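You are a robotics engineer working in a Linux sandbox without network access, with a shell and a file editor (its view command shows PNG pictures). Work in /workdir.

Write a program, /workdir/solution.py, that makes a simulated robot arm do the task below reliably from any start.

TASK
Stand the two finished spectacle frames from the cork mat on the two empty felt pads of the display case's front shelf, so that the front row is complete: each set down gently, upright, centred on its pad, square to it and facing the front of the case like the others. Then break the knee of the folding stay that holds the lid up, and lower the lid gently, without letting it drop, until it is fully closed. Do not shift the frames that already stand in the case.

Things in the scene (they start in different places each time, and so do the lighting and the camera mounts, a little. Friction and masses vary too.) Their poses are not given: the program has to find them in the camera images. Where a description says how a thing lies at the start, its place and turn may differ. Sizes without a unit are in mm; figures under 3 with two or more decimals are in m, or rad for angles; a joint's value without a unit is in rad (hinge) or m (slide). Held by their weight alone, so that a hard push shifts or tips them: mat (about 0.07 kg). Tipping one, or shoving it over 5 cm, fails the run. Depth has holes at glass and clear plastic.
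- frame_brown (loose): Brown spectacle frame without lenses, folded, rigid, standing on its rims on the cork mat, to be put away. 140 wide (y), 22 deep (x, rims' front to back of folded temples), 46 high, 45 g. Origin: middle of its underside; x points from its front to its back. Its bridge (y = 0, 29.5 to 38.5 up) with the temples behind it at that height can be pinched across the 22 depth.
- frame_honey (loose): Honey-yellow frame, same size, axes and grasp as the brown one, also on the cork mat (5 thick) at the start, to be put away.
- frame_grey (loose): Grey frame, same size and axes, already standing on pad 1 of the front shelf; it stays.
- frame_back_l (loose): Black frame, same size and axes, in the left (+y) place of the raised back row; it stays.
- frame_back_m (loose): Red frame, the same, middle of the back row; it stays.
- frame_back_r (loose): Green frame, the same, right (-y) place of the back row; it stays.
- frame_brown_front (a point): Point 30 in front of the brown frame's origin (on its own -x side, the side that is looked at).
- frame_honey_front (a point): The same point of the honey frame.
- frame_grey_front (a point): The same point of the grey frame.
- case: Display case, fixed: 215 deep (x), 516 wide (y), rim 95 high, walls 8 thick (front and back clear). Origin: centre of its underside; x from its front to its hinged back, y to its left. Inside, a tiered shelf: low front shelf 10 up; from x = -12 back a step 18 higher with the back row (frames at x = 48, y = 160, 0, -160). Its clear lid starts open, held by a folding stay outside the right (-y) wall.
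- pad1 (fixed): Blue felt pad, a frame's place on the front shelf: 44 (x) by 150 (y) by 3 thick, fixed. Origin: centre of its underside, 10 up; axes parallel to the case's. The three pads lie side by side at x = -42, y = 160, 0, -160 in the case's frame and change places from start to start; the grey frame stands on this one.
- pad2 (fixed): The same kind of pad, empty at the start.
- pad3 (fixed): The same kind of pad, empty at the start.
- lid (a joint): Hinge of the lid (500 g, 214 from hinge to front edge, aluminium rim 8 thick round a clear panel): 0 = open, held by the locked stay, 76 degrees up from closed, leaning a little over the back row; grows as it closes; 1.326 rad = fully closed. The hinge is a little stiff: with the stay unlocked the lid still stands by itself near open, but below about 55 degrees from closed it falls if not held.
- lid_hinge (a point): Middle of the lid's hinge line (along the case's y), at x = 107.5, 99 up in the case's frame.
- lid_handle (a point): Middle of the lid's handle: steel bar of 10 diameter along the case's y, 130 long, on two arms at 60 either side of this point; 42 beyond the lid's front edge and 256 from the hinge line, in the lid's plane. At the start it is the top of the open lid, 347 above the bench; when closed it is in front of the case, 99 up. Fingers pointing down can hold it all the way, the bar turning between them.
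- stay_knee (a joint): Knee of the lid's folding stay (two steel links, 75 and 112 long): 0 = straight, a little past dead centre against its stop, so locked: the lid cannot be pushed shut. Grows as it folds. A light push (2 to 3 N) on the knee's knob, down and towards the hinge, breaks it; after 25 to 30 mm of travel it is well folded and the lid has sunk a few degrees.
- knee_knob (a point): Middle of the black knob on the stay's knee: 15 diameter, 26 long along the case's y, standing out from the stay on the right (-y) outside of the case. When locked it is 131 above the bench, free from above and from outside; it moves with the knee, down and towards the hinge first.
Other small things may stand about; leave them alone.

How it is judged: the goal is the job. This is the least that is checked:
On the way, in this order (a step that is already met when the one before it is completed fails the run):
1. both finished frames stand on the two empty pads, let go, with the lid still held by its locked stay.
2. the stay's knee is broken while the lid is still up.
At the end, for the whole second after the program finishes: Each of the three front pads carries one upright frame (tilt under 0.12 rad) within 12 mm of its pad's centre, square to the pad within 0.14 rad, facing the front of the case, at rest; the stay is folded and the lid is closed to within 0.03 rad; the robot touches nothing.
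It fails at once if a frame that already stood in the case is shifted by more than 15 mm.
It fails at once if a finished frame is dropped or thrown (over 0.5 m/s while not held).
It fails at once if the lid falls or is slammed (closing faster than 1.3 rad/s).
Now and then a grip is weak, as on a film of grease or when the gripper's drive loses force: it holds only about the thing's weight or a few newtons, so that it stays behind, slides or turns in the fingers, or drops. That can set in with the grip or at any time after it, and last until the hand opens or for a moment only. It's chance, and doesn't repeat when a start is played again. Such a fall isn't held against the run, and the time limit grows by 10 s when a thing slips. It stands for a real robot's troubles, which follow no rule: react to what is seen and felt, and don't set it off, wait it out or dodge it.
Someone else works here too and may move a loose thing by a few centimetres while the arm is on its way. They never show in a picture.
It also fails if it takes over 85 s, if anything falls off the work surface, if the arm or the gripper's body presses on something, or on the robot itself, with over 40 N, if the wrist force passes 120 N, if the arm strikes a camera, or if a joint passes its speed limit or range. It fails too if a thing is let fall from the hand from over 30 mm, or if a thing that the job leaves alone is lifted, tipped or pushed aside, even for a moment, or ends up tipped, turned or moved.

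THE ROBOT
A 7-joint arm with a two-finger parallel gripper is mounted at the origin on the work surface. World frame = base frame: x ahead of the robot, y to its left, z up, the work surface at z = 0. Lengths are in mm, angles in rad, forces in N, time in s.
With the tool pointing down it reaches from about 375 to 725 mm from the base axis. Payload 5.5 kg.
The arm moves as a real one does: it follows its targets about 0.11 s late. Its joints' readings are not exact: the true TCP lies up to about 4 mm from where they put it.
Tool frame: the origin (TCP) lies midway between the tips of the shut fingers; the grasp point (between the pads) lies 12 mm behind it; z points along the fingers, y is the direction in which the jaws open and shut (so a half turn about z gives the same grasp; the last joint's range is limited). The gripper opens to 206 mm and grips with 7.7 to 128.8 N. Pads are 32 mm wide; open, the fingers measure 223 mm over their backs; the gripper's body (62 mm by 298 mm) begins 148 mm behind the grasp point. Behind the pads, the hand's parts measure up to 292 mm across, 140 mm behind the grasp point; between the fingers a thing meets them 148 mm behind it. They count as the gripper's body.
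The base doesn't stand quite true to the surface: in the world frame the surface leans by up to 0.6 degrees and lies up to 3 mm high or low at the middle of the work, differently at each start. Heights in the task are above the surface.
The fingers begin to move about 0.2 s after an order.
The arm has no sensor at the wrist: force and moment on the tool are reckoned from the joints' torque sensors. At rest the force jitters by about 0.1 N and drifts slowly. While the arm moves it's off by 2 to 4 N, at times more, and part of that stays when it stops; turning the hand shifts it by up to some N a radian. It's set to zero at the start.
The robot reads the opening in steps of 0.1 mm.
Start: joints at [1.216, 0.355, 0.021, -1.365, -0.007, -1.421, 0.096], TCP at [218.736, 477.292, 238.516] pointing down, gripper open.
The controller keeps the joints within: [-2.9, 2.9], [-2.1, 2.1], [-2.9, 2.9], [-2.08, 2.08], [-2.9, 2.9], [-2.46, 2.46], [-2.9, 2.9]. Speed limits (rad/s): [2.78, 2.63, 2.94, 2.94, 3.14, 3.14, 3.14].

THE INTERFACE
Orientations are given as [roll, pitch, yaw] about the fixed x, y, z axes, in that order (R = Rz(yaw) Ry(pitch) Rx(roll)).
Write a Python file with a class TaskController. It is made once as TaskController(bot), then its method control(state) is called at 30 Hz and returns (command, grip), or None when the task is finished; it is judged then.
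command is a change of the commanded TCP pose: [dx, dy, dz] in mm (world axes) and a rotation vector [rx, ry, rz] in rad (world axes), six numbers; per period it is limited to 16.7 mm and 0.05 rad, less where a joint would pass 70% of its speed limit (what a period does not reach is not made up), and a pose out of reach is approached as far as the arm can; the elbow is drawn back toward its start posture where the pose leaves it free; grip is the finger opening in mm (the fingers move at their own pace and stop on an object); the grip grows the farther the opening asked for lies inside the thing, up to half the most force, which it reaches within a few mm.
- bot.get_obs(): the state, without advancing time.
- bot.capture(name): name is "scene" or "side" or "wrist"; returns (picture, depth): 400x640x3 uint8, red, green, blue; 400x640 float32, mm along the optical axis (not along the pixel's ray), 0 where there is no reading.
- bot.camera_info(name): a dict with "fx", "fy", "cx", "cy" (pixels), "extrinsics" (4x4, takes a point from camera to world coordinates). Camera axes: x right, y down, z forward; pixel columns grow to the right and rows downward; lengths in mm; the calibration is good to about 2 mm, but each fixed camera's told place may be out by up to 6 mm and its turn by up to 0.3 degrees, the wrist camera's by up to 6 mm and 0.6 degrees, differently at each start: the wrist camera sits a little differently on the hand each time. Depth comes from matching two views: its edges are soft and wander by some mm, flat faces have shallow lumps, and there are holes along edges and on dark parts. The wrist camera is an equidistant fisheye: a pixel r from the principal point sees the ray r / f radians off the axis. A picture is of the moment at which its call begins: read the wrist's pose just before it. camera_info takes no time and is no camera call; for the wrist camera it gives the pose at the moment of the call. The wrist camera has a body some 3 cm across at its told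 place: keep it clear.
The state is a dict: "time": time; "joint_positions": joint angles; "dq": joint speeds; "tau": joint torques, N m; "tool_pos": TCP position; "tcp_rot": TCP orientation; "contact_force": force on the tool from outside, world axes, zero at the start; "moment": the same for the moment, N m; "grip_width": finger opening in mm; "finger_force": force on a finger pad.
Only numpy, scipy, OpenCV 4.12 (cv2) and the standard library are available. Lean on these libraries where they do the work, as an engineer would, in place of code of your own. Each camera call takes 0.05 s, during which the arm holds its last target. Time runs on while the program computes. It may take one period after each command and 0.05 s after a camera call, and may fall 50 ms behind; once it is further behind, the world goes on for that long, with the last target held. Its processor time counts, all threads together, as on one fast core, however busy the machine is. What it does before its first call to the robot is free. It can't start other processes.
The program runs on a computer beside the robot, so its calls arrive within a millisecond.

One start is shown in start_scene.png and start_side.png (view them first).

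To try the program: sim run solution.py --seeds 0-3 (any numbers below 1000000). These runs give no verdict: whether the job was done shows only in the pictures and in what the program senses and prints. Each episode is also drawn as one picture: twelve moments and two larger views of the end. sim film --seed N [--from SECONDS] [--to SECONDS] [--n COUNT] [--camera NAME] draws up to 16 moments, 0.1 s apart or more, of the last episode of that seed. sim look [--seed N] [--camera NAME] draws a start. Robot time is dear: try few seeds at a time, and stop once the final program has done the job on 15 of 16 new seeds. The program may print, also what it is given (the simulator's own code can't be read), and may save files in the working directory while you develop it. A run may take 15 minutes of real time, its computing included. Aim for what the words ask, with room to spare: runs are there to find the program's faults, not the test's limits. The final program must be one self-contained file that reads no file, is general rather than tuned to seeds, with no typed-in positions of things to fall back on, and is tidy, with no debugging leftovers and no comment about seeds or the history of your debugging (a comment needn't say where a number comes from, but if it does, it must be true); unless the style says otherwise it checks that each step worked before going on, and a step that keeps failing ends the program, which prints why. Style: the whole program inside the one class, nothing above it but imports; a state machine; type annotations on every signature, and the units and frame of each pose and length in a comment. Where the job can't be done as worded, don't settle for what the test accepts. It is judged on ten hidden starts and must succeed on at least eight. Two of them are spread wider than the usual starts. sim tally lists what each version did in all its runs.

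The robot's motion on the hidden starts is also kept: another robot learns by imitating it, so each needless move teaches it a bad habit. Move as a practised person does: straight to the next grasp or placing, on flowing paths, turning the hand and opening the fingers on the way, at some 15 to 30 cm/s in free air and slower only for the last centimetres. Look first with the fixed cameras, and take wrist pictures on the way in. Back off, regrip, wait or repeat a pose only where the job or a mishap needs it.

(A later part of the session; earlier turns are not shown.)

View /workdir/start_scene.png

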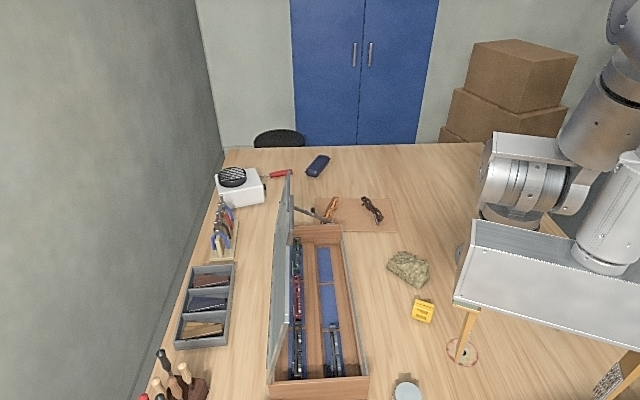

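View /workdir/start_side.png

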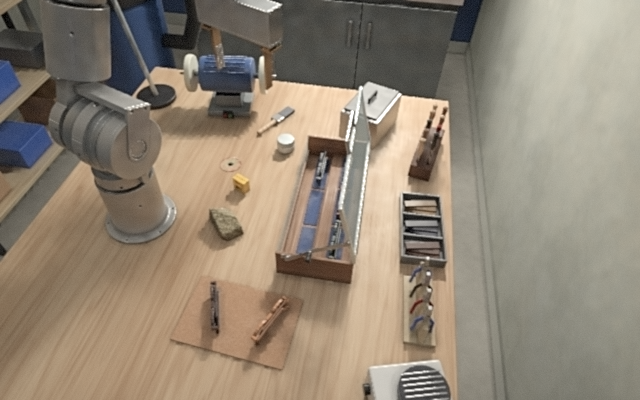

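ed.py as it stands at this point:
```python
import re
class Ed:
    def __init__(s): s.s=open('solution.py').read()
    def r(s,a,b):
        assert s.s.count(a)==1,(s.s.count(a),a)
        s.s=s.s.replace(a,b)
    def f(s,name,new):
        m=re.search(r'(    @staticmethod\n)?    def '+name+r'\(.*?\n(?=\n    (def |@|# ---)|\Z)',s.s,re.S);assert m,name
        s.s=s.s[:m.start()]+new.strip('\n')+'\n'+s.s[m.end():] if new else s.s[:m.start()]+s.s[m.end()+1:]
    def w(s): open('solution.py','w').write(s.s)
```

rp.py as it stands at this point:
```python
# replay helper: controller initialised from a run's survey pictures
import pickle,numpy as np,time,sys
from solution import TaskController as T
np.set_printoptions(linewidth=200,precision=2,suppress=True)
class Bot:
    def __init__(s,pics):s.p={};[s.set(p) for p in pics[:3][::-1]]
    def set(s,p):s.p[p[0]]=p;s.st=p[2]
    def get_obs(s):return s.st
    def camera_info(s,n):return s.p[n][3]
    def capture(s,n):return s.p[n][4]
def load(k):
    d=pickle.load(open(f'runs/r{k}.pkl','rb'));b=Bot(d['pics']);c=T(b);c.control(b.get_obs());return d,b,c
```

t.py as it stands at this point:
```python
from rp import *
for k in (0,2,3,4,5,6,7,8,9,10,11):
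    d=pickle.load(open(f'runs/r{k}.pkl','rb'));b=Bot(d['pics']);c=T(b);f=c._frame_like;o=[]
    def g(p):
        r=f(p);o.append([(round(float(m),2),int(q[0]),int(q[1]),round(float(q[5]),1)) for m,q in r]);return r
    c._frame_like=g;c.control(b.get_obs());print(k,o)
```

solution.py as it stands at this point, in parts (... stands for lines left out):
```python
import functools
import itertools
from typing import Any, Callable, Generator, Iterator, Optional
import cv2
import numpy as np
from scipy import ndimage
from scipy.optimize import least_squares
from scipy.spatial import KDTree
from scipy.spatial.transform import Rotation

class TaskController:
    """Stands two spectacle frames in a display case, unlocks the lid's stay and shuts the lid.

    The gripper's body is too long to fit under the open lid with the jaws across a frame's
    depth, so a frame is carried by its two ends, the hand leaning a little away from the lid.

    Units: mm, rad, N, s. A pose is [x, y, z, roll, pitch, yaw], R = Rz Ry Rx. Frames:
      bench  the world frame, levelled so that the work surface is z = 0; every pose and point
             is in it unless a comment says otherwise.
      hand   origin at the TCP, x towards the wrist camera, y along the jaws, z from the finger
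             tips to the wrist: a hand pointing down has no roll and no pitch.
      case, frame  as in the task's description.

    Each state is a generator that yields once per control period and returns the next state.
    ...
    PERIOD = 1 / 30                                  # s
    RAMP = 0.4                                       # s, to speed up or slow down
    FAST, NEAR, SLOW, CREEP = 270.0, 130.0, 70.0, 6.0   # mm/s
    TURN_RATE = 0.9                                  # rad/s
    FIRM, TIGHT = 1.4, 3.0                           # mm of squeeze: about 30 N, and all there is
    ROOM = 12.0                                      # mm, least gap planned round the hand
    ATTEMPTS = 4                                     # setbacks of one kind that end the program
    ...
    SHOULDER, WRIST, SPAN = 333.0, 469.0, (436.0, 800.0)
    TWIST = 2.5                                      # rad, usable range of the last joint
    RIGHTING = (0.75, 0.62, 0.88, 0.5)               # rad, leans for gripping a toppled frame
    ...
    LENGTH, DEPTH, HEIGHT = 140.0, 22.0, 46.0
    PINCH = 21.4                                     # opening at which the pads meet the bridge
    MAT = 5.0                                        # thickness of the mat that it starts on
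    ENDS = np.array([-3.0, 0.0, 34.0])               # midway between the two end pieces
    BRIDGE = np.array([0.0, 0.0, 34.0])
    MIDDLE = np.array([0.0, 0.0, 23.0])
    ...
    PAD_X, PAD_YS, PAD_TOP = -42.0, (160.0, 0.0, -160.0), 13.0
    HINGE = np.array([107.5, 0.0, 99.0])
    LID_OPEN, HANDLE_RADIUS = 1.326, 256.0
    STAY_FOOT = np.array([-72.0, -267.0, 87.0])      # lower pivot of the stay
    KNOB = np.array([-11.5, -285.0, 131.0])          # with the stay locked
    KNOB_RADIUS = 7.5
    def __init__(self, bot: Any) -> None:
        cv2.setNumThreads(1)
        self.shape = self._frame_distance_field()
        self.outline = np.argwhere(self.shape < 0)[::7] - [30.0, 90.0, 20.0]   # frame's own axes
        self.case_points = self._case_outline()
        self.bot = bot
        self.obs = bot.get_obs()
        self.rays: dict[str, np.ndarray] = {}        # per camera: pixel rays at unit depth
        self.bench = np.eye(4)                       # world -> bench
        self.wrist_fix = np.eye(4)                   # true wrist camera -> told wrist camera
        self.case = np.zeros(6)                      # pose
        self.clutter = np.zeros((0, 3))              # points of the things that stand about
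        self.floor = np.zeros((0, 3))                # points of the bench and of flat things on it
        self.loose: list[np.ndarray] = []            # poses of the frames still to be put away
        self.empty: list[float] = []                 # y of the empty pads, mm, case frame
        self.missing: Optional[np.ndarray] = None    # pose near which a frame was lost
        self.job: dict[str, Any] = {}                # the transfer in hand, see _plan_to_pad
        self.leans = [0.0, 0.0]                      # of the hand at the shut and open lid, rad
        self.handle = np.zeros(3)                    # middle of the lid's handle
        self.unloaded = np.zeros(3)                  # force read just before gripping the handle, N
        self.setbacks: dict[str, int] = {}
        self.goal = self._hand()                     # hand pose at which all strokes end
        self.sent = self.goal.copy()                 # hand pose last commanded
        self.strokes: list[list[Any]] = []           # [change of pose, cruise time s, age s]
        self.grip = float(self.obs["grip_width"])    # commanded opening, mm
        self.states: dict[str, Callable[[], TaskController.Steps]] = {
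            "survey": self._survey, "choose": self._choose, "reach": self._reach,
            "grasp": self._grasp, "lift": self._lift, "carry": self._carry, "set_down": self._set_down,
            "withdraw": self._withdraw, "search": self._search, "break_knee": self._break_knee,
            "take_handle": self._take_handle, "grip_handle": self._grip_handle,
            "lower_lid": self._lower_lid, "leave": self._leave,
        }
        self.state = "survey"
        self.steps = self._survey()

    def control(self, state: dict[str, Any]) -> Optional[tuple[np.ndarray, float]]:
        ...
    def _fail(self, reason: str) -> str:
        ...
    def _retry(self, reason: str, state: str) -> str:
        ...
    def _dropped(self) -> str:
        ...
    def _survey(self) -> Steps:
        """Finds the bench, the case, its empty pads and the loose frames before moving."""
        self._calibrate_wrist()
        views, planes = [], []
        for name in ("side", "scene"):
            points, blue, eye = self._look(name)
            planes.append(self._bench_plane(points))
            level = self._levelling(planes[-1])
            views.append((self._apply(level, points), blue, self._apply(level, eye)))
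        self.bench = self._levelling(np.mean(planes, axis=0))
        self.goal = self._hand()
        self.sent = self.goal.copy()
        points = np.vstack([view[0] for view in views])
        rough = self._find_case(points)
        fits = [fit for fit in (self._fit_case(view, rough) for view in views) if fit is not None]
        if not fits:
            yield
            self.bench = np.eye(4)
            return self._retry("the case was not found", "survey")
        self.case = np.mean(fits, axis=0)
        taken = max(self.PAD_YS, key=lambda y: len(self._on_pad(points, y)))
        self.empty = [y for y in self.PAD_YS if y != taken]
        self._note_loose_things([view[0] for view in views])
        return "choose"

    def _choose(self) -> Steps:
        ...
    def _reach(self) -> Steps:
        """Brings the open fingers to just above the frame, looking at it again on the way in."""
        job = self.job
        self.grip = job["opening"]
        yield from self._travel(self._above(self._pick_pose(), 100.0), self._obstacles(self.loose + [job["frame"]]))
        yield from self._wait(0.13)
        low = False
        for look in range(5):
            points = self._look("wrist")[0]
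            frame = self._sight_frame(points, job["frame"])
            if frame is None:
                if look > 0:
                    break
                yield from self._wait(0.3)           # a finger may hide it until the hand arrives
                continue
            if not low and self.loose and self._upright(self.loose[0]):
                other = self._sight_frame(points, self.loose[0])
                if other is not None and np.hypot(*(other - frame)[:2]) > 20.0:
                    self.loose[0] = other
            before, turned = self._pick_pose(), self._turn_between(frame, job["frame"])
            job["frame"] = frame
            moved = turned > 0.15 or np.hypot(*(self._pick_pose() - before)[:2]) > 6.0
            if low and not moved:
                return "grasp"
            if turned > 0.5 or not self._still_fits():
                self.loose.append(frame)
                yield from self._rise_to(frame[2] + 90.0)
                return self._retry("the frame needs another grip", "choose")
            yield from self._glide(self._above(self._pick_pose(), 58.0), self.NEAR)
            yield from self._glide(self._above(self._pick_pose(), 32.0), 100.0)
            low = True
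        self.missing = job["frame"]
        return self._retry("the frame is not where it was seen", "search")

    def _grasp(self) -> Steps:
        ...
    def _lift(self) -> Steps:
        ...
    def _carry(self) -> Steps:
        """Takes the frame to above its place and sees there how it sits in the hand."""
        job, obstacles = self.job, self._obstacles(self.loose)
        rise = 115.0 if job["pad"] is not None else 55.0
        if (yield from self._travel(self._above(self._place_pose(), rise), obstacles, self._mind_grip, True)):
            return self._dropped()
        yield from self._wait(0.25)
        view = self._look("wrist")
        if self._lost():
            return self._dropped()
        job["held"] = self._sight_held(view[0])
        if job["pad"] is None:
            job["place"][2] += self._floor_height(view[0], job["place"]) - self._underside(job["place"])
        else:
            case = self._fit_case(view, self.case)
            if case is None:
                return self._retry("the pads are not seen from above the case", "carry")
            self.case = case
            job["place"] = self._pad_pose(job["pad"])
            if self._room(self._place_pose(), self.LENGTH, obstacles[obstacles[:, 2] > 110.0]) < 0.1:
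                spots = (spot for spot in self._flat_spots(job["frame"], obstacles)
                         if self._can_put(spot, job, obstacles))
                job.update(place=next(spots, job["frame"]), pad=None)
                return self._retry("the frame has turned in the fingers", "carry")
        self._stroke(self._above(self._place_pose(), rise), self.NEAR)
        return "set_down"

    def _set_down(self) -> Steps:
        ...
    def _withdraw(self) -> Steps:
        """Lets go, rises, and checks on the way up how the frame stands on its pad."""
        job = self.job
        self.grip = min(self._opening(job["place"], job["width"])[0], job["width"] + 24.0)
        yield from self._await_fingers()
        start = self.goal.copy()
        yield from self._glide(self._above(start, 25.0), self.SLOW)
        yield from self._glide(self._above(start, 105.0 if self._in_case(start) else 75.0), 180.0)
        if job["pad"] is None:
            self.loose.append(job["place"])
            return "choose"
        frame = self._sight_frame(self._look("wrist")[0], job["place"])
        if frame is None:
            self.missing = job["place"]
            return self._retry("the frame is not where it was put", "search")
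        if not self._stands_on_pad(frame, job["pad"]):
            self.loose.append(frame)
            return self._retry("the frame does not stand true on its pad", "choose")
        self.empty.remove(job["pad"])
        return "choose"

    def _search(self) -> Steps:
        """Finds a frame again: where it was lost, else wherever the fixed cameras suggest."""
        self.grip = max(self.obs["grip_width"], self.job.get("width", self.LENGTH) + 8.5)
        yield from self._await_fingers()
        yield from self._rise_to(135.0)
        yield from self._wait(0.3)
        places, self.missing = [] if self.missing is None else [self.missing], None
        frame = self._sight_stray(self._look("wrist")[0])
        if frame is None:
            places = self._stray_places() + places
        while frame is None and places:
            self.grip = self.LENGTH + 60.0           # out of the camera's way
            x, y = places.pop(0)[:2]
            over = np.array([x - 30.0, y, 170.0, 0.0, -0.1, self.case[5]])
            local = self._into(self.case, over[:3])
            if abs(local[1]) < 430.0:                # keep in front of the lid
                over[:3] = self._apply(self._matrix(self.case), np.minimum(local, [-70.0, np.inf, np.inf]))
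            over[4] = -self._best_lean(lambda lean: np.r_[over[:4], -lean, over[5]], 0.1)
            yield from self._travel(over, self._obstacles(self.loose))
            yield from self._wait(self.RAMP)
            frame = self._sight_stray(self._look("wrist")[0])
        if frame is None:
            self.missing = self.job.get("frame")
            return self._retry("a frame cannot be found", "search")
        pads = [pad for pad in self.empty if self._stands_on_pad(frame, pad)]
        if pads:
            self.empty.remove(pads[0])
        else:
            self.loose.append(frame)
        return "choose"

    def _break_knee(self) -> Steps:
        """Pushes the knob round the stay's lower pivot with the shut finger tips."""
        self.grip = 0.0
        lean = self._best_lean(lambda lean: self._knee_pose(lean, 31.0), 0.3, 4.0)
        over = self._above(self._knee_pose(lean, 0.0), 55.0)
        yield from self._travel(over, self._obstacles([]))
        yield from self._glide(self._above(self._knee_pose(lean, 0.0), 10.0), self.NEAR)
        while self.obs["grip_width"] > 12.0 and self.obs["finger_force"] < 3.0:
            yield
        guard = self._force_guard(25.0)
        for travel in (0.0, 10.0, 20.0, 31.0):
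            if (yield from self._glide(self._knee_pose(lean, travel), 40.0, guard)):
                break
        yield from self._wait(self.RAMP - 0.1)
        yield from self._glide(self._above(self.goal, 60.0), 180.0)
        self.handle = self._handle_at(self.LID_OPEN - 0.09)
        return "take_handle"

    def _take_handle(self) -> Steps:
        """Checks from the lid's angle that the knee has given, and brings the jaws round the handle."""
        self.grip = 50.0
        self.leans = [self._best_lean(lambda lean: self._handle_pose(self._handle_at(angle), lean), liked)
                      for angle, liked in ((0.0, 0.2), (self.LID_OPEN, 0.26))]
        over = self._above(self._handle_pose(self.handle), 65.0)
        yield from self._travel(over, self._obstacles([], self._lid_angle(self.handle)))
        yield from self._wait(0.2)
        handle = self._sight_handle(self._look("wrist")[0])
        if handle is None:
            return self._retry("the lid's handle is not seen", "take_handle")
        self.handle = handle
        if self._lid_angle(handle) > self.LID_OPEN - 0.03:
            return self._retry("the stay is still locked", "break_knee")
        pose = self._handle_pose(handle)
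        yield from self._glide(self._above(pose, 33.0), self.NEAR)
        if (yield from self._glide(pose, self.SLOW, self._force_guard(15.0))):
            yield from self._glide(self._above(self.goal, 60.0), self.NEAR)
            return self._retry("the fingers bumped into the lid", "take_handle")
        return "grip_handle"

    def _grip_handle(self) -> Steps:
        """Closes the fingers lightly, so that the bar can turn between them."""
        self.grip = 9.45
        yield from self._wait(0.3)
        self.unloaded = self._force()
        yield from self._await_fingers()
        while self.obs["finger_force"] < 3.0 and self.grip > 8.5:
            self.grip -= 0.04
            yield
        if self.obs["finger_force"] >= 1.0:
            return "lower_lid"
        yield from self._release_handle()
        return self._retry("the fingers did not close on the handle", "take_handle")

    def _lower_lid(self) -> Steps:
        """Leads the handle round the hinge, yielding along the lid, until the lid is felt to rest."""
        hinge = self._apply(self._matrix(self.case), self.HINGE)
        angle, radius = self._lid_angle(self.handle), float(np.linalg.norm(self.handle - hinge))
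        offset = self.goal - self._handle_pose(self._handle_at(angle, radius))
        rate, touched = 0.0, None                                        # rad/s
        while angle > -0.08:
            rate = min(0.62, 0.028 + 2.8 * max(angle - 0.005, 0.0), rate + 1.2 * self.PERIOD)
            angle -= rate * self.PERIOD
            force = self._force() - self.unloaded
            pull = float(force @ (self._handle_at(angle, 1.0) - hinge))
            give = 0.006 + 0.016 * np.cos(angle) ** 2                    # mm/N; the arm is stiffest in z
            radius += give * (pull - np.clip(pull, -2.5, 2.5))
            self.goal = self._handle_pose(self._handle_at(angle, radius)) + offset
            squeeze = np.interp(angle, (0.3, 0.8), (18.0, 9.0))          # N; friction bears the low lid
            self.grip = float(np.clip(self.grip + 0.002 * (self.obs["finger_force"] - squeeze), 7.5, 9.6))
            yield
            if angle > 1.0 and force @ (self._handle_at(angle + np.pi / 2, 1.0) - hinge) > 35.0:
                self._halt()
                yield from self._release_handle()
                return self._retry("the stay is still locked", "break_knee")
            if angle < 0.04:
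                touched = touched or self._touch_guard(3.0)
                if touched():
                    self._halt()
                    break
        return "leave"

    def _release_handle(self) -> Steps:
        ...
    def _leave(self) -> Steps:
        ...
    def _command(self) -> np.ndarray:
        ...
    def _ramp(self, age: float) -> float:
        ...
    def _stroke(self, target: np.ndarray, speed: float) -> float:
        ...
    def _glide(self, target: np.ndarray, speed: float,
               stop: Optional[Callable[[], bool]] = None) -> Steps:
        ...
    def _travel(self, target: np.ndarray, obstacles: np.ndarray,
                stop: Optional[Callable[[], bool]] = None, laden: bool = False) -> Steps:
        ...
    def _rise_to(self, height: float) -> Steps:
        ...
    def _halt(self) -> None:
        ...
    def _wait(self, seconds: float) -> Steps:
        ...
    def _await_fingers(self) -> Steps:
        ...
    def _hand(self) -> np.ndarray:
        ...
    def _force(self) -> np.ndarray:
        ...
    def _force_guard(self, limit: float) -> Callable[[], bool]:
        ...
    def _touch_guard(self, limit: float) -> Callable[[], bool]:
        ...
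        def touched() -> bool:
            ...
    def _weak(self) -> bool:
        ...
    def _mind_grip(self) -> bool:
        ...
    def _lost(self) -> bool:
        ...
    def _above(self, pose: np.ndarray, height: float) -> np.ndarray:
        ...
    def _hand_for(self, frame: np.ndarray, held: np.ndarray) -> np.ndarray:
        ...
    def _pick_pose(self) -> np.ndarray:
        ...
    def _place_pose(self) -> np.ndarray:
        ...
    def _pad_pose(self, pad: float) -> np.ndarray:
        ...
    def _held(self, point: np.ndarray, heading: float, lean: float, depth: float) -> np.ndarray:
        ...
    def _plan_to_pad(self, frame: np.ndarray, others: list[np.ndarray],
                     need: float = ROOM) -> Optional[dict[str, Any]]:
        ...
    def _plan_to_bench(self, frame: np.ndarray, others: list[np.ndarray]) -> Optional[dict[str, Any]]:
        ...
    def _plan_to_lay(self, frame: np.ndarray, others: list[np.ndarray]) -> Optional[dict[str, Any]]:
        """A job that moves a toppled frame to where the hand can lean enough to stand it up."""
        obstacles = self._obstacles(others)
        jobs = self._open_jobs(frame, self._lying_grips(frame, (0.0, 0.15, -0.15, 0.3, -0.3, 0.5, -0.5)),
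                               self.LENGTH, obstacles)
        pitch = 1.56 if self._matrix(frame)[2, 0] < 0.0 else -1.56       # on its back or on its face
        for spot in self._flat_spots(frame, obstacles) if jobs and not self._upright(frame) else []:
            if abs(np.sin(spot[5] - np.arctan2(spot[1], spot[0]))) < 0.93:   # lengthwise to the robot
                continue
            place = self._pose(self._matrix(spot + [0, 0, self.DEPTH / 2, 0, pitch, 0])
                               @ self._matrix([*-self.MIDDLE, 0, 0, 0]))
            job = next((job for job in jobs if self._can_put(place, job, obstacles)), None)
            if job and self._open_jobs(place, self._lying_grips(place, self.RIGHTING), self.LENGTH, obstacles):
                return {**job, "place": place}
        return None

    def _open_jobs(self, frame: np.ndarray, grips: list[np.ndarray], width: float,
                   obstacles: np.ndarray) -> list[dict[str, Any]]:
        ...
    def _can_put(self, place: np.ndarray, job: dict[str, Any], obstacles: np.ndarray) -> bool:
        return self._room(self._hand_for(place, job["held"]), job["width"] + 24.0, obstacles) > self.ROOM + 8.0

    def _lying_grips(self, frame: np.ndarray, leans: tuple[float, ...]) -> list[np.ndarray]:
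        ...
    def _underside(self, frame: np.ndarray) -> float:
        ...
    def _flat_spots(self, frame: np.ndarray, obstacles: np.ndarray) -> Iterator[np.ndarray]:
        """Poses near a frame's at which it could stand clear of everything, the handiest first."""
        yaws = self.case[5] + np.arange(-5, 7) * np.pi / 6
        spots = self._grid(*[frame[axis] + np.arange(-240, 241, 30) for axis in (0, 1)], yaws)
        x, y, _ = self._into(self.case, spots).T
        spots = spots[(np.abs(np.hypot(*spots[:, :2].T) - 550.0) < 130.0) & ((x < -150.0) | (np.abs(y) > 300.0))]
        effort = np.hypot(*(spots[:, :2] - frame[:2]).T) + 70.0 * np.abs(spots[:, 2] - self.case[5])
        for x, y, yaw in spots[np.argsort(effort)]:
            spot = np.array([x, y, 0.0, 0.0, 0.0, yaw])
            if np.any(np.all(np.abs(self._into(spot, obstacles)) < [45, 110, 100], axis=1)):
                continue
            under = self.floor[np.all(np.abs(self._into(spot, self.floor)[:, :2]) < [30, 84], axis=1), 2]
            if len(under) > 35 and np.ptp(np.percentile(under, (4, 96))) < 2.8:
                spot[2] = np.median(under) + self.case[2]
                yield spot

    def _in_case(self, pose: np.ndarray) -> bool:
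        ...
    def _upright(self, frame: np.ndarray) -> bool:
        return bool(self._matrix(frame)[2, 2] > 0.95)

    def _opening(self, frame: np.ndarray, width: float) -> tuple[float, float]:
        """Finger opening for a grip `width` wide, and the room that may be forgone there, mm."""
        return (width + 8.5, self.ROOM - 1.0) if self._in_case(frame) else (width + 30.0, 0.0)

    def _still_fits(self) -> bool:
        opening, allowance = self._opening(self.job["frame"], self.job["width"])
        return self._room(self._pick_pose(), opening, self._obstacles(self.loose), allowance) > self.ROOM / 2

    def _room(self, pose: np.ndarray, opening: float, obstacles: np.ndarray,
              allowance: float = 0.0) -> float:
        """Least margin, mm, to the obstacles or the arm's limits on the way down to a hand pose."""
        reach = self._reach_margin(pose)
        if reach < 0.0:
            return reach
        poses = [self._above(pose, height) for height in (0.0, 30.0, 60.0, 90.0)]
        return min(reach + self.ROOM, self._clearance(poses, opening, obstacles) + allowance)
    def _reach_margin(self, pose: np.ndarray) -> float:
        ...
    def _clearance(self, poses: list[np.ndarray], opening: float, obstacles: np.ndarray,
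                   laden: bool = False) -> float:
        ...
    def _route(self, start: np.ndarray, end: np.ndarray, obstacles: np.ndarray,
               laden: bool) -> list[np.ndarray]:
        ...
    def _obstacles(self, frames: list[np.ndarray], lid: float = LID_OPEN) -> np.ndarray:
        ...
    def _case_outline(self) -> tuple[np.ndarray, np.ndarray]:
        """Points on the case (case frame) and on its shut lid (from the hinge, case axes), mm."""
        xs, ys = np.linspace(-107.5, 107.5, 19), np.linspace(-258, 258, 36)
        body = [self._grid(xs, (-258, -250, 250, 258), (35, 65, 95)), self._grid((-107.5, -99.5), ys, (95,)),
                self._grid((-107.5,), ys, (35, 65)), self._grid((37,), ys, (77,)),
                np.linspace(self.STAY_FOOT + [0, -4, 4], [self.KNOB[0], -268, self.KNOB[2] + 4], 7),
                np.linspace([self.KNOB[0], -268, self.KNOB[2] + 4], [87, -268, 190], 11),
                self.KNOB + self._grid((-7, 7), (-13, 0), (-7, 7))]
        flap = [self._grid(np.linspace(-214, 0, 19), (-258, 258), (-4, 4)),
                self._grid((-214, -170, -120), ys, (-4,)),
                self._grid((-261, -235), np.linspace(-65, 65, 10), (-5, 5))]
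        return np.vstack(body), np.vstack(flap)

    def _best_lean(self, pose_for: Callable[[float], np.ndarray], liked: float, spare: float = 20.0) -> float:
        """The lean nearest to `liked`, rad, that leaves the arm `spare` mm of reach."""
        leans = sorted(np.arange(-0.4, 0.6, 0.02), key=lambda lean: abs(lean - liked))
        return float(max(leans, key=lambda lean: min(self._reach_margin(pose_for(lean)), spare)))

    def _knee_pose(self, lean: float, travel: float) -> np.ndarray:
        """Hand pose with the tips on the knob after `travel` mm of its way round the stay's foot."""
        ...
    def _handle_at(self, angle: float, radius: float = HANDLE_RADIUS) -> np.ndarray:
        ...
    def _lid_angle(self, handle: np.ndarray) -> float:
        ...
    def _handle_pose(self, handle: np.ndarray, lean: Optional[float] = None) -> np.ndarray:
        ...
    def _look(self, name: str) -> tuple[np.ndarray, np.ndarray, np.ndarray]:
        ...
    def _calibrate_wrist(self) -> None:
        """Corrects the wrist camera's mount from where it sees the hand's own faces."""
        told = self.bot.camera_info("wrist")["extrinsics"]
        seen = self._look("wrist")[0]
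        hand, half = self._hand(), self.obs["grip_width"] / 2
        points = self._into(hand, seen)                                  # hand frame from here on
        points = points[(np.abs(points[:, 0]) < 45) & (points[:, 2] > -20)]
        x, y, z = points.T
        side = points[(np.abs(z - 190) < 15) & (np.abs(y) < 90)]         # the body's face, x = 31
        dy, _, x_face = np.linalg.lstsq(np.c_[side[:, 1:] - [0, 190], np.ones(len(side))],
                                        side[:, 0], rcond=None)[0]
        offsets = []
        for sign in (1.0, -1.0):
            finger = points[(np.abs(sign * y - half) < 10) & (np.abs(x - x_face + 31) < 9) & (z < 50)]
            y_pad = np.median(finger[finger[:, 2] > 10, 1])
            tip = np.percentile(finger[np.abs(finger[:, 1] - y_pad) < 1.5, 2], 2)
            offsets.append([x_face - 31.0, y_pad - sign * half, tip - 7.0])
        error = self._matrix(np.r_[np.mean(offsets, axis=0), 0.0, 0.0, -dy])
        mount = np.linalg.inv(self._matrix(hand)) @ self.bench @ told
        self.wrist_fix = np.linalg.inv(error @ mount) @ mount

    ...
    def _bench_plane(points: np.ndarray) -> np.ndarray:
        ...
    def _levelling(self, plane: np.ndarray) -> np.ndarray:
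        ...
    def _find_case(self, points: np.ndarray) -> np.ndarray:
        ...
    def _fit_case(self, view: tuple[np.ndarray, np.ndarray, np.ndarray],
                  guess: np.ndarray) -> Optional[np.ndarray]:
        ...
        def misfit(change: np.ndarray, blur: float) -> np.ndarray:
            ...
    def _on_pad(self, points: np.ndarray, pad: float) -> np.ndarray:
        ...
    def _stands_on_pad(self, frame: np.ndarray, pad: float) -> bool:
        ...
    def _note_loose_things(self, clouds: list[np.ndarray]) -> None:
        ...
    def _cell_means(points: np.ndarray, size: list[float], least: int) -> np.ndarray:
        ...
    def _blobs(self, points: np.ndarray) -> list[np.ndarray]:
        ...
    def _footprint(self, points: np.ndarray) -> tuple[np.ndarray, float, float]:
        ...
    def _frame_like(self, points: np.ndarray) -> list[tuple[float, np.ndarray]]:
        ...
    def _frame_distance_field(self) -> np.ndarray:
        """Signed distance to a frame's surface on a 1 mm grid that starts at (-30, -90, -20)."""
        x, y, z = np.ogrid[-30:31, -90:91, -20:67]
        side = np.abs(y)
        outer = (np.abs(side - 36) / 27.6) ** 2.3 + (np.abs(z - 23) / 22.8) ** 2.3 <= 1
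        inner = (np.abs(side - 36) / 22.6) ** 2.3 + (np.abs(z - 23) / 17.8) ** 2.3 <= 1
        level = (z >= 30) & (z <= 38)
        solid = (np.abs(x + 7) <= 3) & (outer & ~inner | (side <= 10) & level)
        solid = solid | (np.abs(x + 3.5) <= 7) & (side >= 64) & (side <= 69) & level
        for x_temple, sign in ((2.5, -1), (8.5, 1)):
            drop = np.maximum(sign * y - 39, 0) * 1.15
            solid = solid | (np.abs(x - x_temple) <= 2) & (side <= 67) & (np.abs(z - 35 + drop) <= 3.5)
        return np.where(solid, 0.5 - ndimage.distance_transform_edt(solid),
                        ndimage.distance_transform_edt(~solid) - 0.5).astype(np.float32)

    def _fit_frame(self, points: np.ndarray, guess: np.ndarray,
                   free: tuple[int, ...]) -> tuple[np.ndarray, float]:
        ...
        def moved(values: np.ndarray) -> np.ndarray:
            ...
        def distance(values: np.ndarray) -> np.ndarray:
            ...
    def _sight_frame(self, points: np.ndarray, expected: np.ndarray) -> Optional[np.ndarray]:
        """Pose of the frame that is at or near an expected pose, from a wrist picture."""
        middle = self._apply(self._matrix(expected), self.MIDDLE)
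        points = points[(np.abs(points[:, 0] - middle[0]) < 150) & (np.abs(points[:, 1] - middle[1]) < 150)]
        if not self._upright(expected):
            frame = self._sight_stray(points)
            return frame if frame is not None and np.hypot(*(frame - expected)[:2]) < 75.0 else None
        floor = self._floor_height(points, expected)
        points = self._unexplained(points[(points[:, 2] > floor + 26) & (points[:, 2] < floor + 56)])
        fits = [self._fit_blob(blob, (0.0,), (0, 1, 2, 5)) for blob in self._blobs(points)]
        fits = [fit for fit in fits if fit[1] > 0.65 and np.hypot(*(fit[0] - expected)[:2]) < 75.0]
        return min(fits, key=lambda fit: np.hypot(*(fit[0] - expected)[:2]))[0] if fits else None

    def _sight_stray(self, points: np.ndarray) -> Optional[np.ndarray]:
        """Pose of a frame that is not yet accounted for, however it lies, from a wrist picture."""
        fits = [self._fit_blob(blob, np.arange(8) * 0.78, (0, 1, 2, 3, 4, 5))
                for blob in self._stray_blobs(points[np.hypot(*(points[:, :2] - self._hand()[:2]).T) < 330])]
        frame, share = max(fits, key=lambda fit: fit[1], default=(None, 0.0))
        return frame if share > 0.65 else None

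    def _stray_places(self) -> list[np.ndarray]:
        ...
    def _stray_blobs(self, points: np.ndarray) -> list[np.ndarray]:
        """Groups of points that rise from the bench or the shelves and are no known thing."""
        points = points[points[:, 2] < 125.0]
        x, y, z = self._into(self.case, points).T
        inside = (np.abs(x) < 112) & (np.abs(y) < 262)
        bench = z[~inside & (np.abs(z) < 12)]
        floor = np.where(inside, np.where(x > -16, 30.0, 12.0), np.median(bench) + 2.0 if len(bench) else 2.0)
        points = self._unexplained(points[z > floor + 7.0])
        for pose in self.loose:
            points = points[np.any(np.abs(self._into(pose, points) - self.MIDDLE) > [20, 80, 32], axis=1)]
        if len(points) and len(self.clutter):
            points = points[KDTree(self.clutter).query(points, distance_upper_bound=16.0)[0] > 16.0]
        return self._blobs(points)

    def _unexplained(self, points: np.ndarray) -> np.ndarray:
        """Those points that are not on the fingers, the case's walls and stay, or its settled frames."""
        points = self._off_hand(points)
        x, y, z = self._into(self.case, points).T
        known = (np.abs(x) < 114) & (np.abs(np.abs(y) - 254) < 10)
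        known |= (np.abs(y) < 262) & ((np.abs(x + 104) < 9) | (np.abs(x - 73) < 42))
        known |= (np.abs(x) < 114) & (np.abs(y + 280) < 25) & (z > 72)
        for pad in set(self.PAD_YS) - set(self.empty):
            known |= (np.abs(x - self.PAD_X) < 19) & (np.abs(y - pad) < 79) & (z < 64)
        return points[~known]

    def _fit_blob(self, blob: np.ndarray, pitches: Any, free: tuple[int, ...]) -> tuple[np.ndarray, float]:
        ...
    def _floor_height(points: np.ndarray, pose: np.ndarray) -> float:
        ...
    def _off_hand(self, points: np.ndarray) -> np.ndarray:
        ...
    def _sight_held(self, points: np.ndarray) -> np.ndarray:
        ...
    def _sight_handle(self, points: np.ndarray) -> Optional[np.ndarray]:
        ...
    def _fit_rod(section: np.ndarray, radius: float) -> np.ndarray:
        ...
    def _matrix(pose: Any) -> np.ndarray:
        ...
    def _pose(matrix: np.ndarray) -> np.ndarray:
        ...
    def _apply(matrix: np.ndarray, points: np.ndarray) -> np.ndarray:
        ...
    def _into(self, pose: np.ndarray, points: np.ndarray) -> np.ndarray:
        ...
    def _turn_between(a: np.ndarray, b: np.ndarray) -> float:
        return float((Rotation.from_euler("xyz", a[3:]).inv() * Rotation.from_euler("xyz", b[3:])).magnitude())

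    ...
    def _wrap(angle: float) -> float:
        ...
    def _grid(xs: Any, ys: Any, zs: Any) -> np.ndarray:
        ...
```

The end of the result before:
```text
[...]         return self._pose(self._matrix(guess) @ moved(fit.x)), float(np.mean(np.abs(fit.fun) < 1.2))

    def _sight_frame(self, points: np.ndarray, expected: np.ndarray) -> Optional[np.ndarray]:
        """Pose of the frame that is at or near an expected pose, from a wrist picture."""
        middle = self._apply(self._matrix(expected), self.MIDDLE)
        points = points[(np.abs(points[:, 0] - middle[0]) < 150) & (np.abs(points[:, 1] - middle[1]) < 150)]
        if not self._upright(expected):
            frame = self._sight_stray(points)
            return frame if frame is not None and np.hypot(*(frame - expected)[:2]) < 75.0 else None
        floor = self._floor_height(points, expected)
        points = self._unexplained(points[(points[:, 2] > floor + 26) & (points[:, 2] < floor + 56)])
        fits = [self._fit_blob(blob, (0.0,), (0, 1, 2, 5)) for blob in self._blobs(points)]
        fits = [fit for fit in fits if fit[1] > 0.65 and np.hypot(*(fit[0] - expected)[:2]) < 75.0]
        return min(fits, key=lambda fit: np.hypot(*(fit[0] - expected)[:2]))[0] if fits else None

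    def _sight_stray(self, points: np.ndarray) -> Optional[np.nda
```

```bash
cd /workdir; python3 - <<'E'
from ed import Ed
e=Ed()
e.r("""        while self.obs["grip_width"] > 12.0 and self.obs["finger_force"] < 3.0:
            yield
""","""        if self.obs["grip_width"] > 30.0:
            yield from self._await_fingers()
""")
e.r("""        yield from self._travel(self._above(self._pick_pose(), 100.0), self._obstacles(self.loose + [job["frame"]]))
""","""        over = self._above(self._pick_pose(), 100.0)
        yield from self._travel(over, self._obstacles(self.loose + [job["frame"]]))
""")
e.r("""        if (yield from self._travel(self._above(self._place_pose(), rise), obstacles, self._mind_grip, True)):
""","""        over = self._above(self._place_pose(), rise)
        if (yield from self._travel(over, obstacles, self._mind_grip, laden=True)):
""")
e.r("""            if job and self._open_jobs(place, self._lying_grips(place, self.RIGHTING), self.LENGTH, obstacles):
""","""            righting = self._lying_grips(place, self.RIGHTING)
            if job and self._open_jobs(place, righting, self.LENGTH, obstacles):
""")
e.r("""        return self._room(self._hand_for(place, job["held"]), job["width"] + 24.0, obstacles) > self.ROOM + 8.0
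""",'''        """Whether there is room to set the job's frame down at a pose and to let go of it."""
        hand = self._hand_for(place, job["held"])
        return self._room(hand, job["width"] + 24.0, obstacles) > self.ROOM + 8.0
''')
e.r("""        spots = spots[(np.abs(np.hypot(*spots[:, :2].T) - 550.0) < 130.0) & ((x < -150.0) | (np.abs(y) > 300.0))]
""","""        in_reach = np.abs(np.hypot(*spots[:, :2].T) - 550.0) < 130.0
        spots = spots[in_reach & ((x < -150.0) | (np.abs(y) > 300.0))]
""")
e.f('_still_fits','''
    def _still_fits(self) -> bool:
        """Whether the planned grip has room where the frame is now seen to be."""
        opening, allowance = self._opening(self.job["frame"], self.job["width"])
        room = self._room(self._pick_pose(), opening, self._obstacles(self.loose), allowance)
        return room > self.ROOM / 2
''')
e.r("""(35, 65, 95)), self._grid((-107.5, -99.5), ys, (95,)),
                self._grid((-107.5,), ys, (35, 65)), self._grid((37,), ys, (77,)),
""","""(35, 65, 95)),                # end walls
                self._grid((-107.5, -99.5), ys, (95,)), self._grid((-107.5,), ys, (35, 65)),   # front
                self._grid((37,), ys, (77,)),                                        # back row
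""")
e.r("liked: float, spare: float = 20.0) -> float:","liked: float,\n                   spare: float = 20.0) -> float:")
e.r("""        fits = [self._fit_blob(blob, np.arange(8) * 0.78, (0, 1, 2, 3, 4, 5))
                for blob in self._stray_blobs(points[np.hypot(*(points[:, :2] - self._hand()[:2]).T) < 330])]
""","""        blobs = self._stray_blobs(points[np.hypot(*(points[:, :2] - self._hand()[:2]).T) < 330])
        fits = [self._fit_blob(blob, np.arange(8) * 0.78, (0, 1, 2, 3, 4, 5)) for blob in blobs]
""")
e.r("""        bench = z[~inside & (np.abs(z) < 12)]
        floor = np.where(inside, np.where(x > -16, 30.0, 12.0), np.median(bench) + 2.0 if len(bench) else 2.0)
        points = self._unexplained(points[z > floor + 7.0])
        for pose in self.loose:
            points = points[np.any(np.abs(self._into(pose, points) - self.MIDDLE) > [20, 80, 32], axis=1)]
""","""        bench = np.median(np.r_[z[~inside & (np.abs(z) < 12)], 0.0])
        floor = np.where(inside, np.where(x > -16, 30.0, 12.0), bench + 2.0)
        points = self._unexplained(points[z > floor + 7.0], self.loose)
""")
e.r('''    def _unexplained(self, points: np.ndarray) -> np.ndarray:
        """Those points that are not on the fingers, the case's walls and stay, or its settled frames."""
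        points = self._off_hand(points)
''','''    def _unexplained(self, points: np.ndarray, frames: list[np.ndarray]) -> np.ndarray:
        """Those points that are not on the hand, the case, its settled frames or the given ones."""
        points = self._off_hand(points)
        for pose in frames:
            points = points[np.any(np.abs(self._into(pose, points) - self.MIDDLE) > [18, 78, 32], axis=1)]
''')
e.r("""        points = self._unexplained(points[(points[:, 2] > floor + 26) & (points[:, 2] < floor + 56)])
""","""        others = [pose for pose in self.loose if pose is not expected]
        points = self._unexplained(points[np.abs(points[:, 2] - floor - 41.0) < 15.0], others)
""")
e.r("""        known = (np.abs(x) < 114) & (np.abs(np.abs(y) - 254) < 10)
        known |= (np.abs(y) < 262) & ((np.abs(x + 104) < 9) | (np.abs(x - 73) < 42))
        known |= (np.abs(x) < 114) & (np.abs(y + 280) < 25) & (z > 72)
""","""        known = (np.abs(x) < 114) & (np.abs(np.abs(y) - 254) < 10)                     # end walls
        known |= (np.abs(y) < 262) & ((np.abs(x + 104) < 9) | (np.abs(x - 73) < 42))   # front, back row
        known |= (np.abs(x) < 114) & (np.abs(y + 280) < 25) & (z > 72)                 # stay
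""")
e.r("""        return float((Rotation.from_euler("xyz", a[3:]).inv() * Rotation.from_euler("xyz", b[3:])).magnitude())
""",'''        """Angle between the orientations of two poses, rad."""
        turn = Rotation.from_euler("xyz", a[3:]).inv() * Rotation.from_euler("xyz", b[3:])
        return float(turn.magnitude())
''')
for name,doc in {
 '_dropped':"Notes where the frame left the hand and goes to look for it.",
 '_release_handle':"Opens the fingers and rises off the handle.",
 '_rise_to':"Backs the hand up to a height above the bench, mm, if it is lower.",
 '_handle_at':"Where the handle is at a lid angle, `radius` mm from the hinge.",
 '_lid_angle':"The lid's angle up from closed, rad, with its handle at this point.",
 '_levelling':"The transform (4x4, mm) that brings a plane from _bench_plane to z = 0.",
 '_stands_on_pad':"Whether a frame's pose is centred on the pad at y = `pad` (mm, case frame) and square.",
 '_apply':"Points (mm) moved by a 4x4 transform.",
}.items():
    import re
    m=re.search(r'    def '+name+r'\(.*?:\n',e.s,re.S);e.s=e.s[:m.end()]+f'        """{doc}"""\n'+e.s[m.end():]
e.r("""            offsets.append([x_face - 31.0, y_pad - sign * half, tip - 7.0])""","""            offsets.append([x_face - 31.0, y_pad - sign * half, tip - 7.0])   # edges lose 7 mm""")
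e.r('''"""Signed distance to a frame's surface on a 1 mm grid that starts at (-30, -90, -20)."""''','''"""Signed distance, mm, to a frame's rims, bridge, end pieces and temples.

        The grid has 1 mm cells and starts at (-30, -90, -20) in the frame's own axes."""''')
e.r("""    Units: mm, rad, N, s. A pose""","""    Units: every length is in mm; rad, N, s. A pose""")
e.r("""A pose is [x, y, z, roll, pitch, yaw], R = Rz Ry Rx. Frames:
""","""A pose is [x, y, z, roll, pitch, yaw] with
    R = Rz Ry Rx. Frames of reference:
""")
e.w()
E
awk 'length>108{print FNR": "$0}' solution.py; cat > t.py <<'E'
from rp import *
import ast
for n in ast.walk(ast.parse(open('solution.py').read())):
    if isinstance(n,ast.FunctionDef):
        assert n.returns is not None and all(a.annotation or a.arg=='self' for a in n.args.args),n.name
        if open('solution.py').read().count(n.name)<2:print('unused',n.name)
d,b,c=load(15)
for p in d['pics'][3:]:
    b.set(p);c.case=p[5];v=c._look('wrist')
    if p[1] in('leave','take_handle'):h=c._sight_handle(v[0]);print(p[1],round(c._lid_angle(h),3))
    if p[1]=='reach':print(c._sight_frame(v[0],c.job['frame']),c._sight_frame(v[0],c.loose[0]))
    if p[1]=='carry':print(c._sight_held(v[0]))
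E
python3 t.py && sim run solution.py --seeds 100-103
```

```text
unused __init__
[ 374.65 -320.42   -3.15    0.      0.     -0.28] [ 491.6  -347.87   -3.43    0.      0.      0.4 ]
[ 374.28 -319.78   -3.01    0.      0.     -0.29] [ 491.78 -347.16   -3.21    0.      0.      0.39]
[ -1.78  -0.29 -13.38  -0.     0.16  -0.  ]
None [ 492.05 -347.55   -2.79    0.      0.      0.39]
None [ 492.21 -346.74   -2.71    0.      0.      0.39]
[  1.11  -0.22 -13.63  -0.     0.07   0.  ]
take_handle 1.203
leave 0.004
take_handle 0.004
leave 0.004
take_handle 0.004
leave 0.004
take_handle 0.004
leave 0.004
seed 100: ran (34.03 s, 0.15 s of it while the program computed)
  peaks (forces smoothed over 0.04 s; joint_speed as a share of its limit): {'wrist_N': 26.81, 'joint_speed': 0.44}
  printed:
    Done: the front row is complete and the lid is shut.
seed 101: ran (41.71 s, 0.14 s of it while the program computed)
  peaks (forces smoothed over 0.04 s; joint_speed as a share of its limit): {'wrist_N': 27.16, 'joint_speed': 0.45}
  printed:
    Done: the front row is complete and the lid is shut.
seed 102: ran (42.35 s, 0.15 s of it while the program computed)
  peaks (forces smoothed over 0.04 s; joint_speed as a share of its limit): {'wrist_N': 20.79, 'joint_speed': 0.48}
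  printed:
    Done: the front row is complete and the lid is shut.
seed 103: ran (33.08 s, 0.13 s of it while the program computed)
  peaks (forces smoothed over 0.04 s; joint_speed as a share of its limit): {'wrist_N': 20.29, 'joint_speed': 0.51}
  printed:
    Done: the front row is complete and the lid is shut.
seed 100 drawn, picture: /workdir/pics/film_31_100.png
seed 101 drawn, picture: /workdir/pics/film_31_101.png
seed 102 drawn, picture: /workdir/pics/film_31_102.png
seed 103 drawn, picture: /workdir/pics/film_31_103.png
4 run
```

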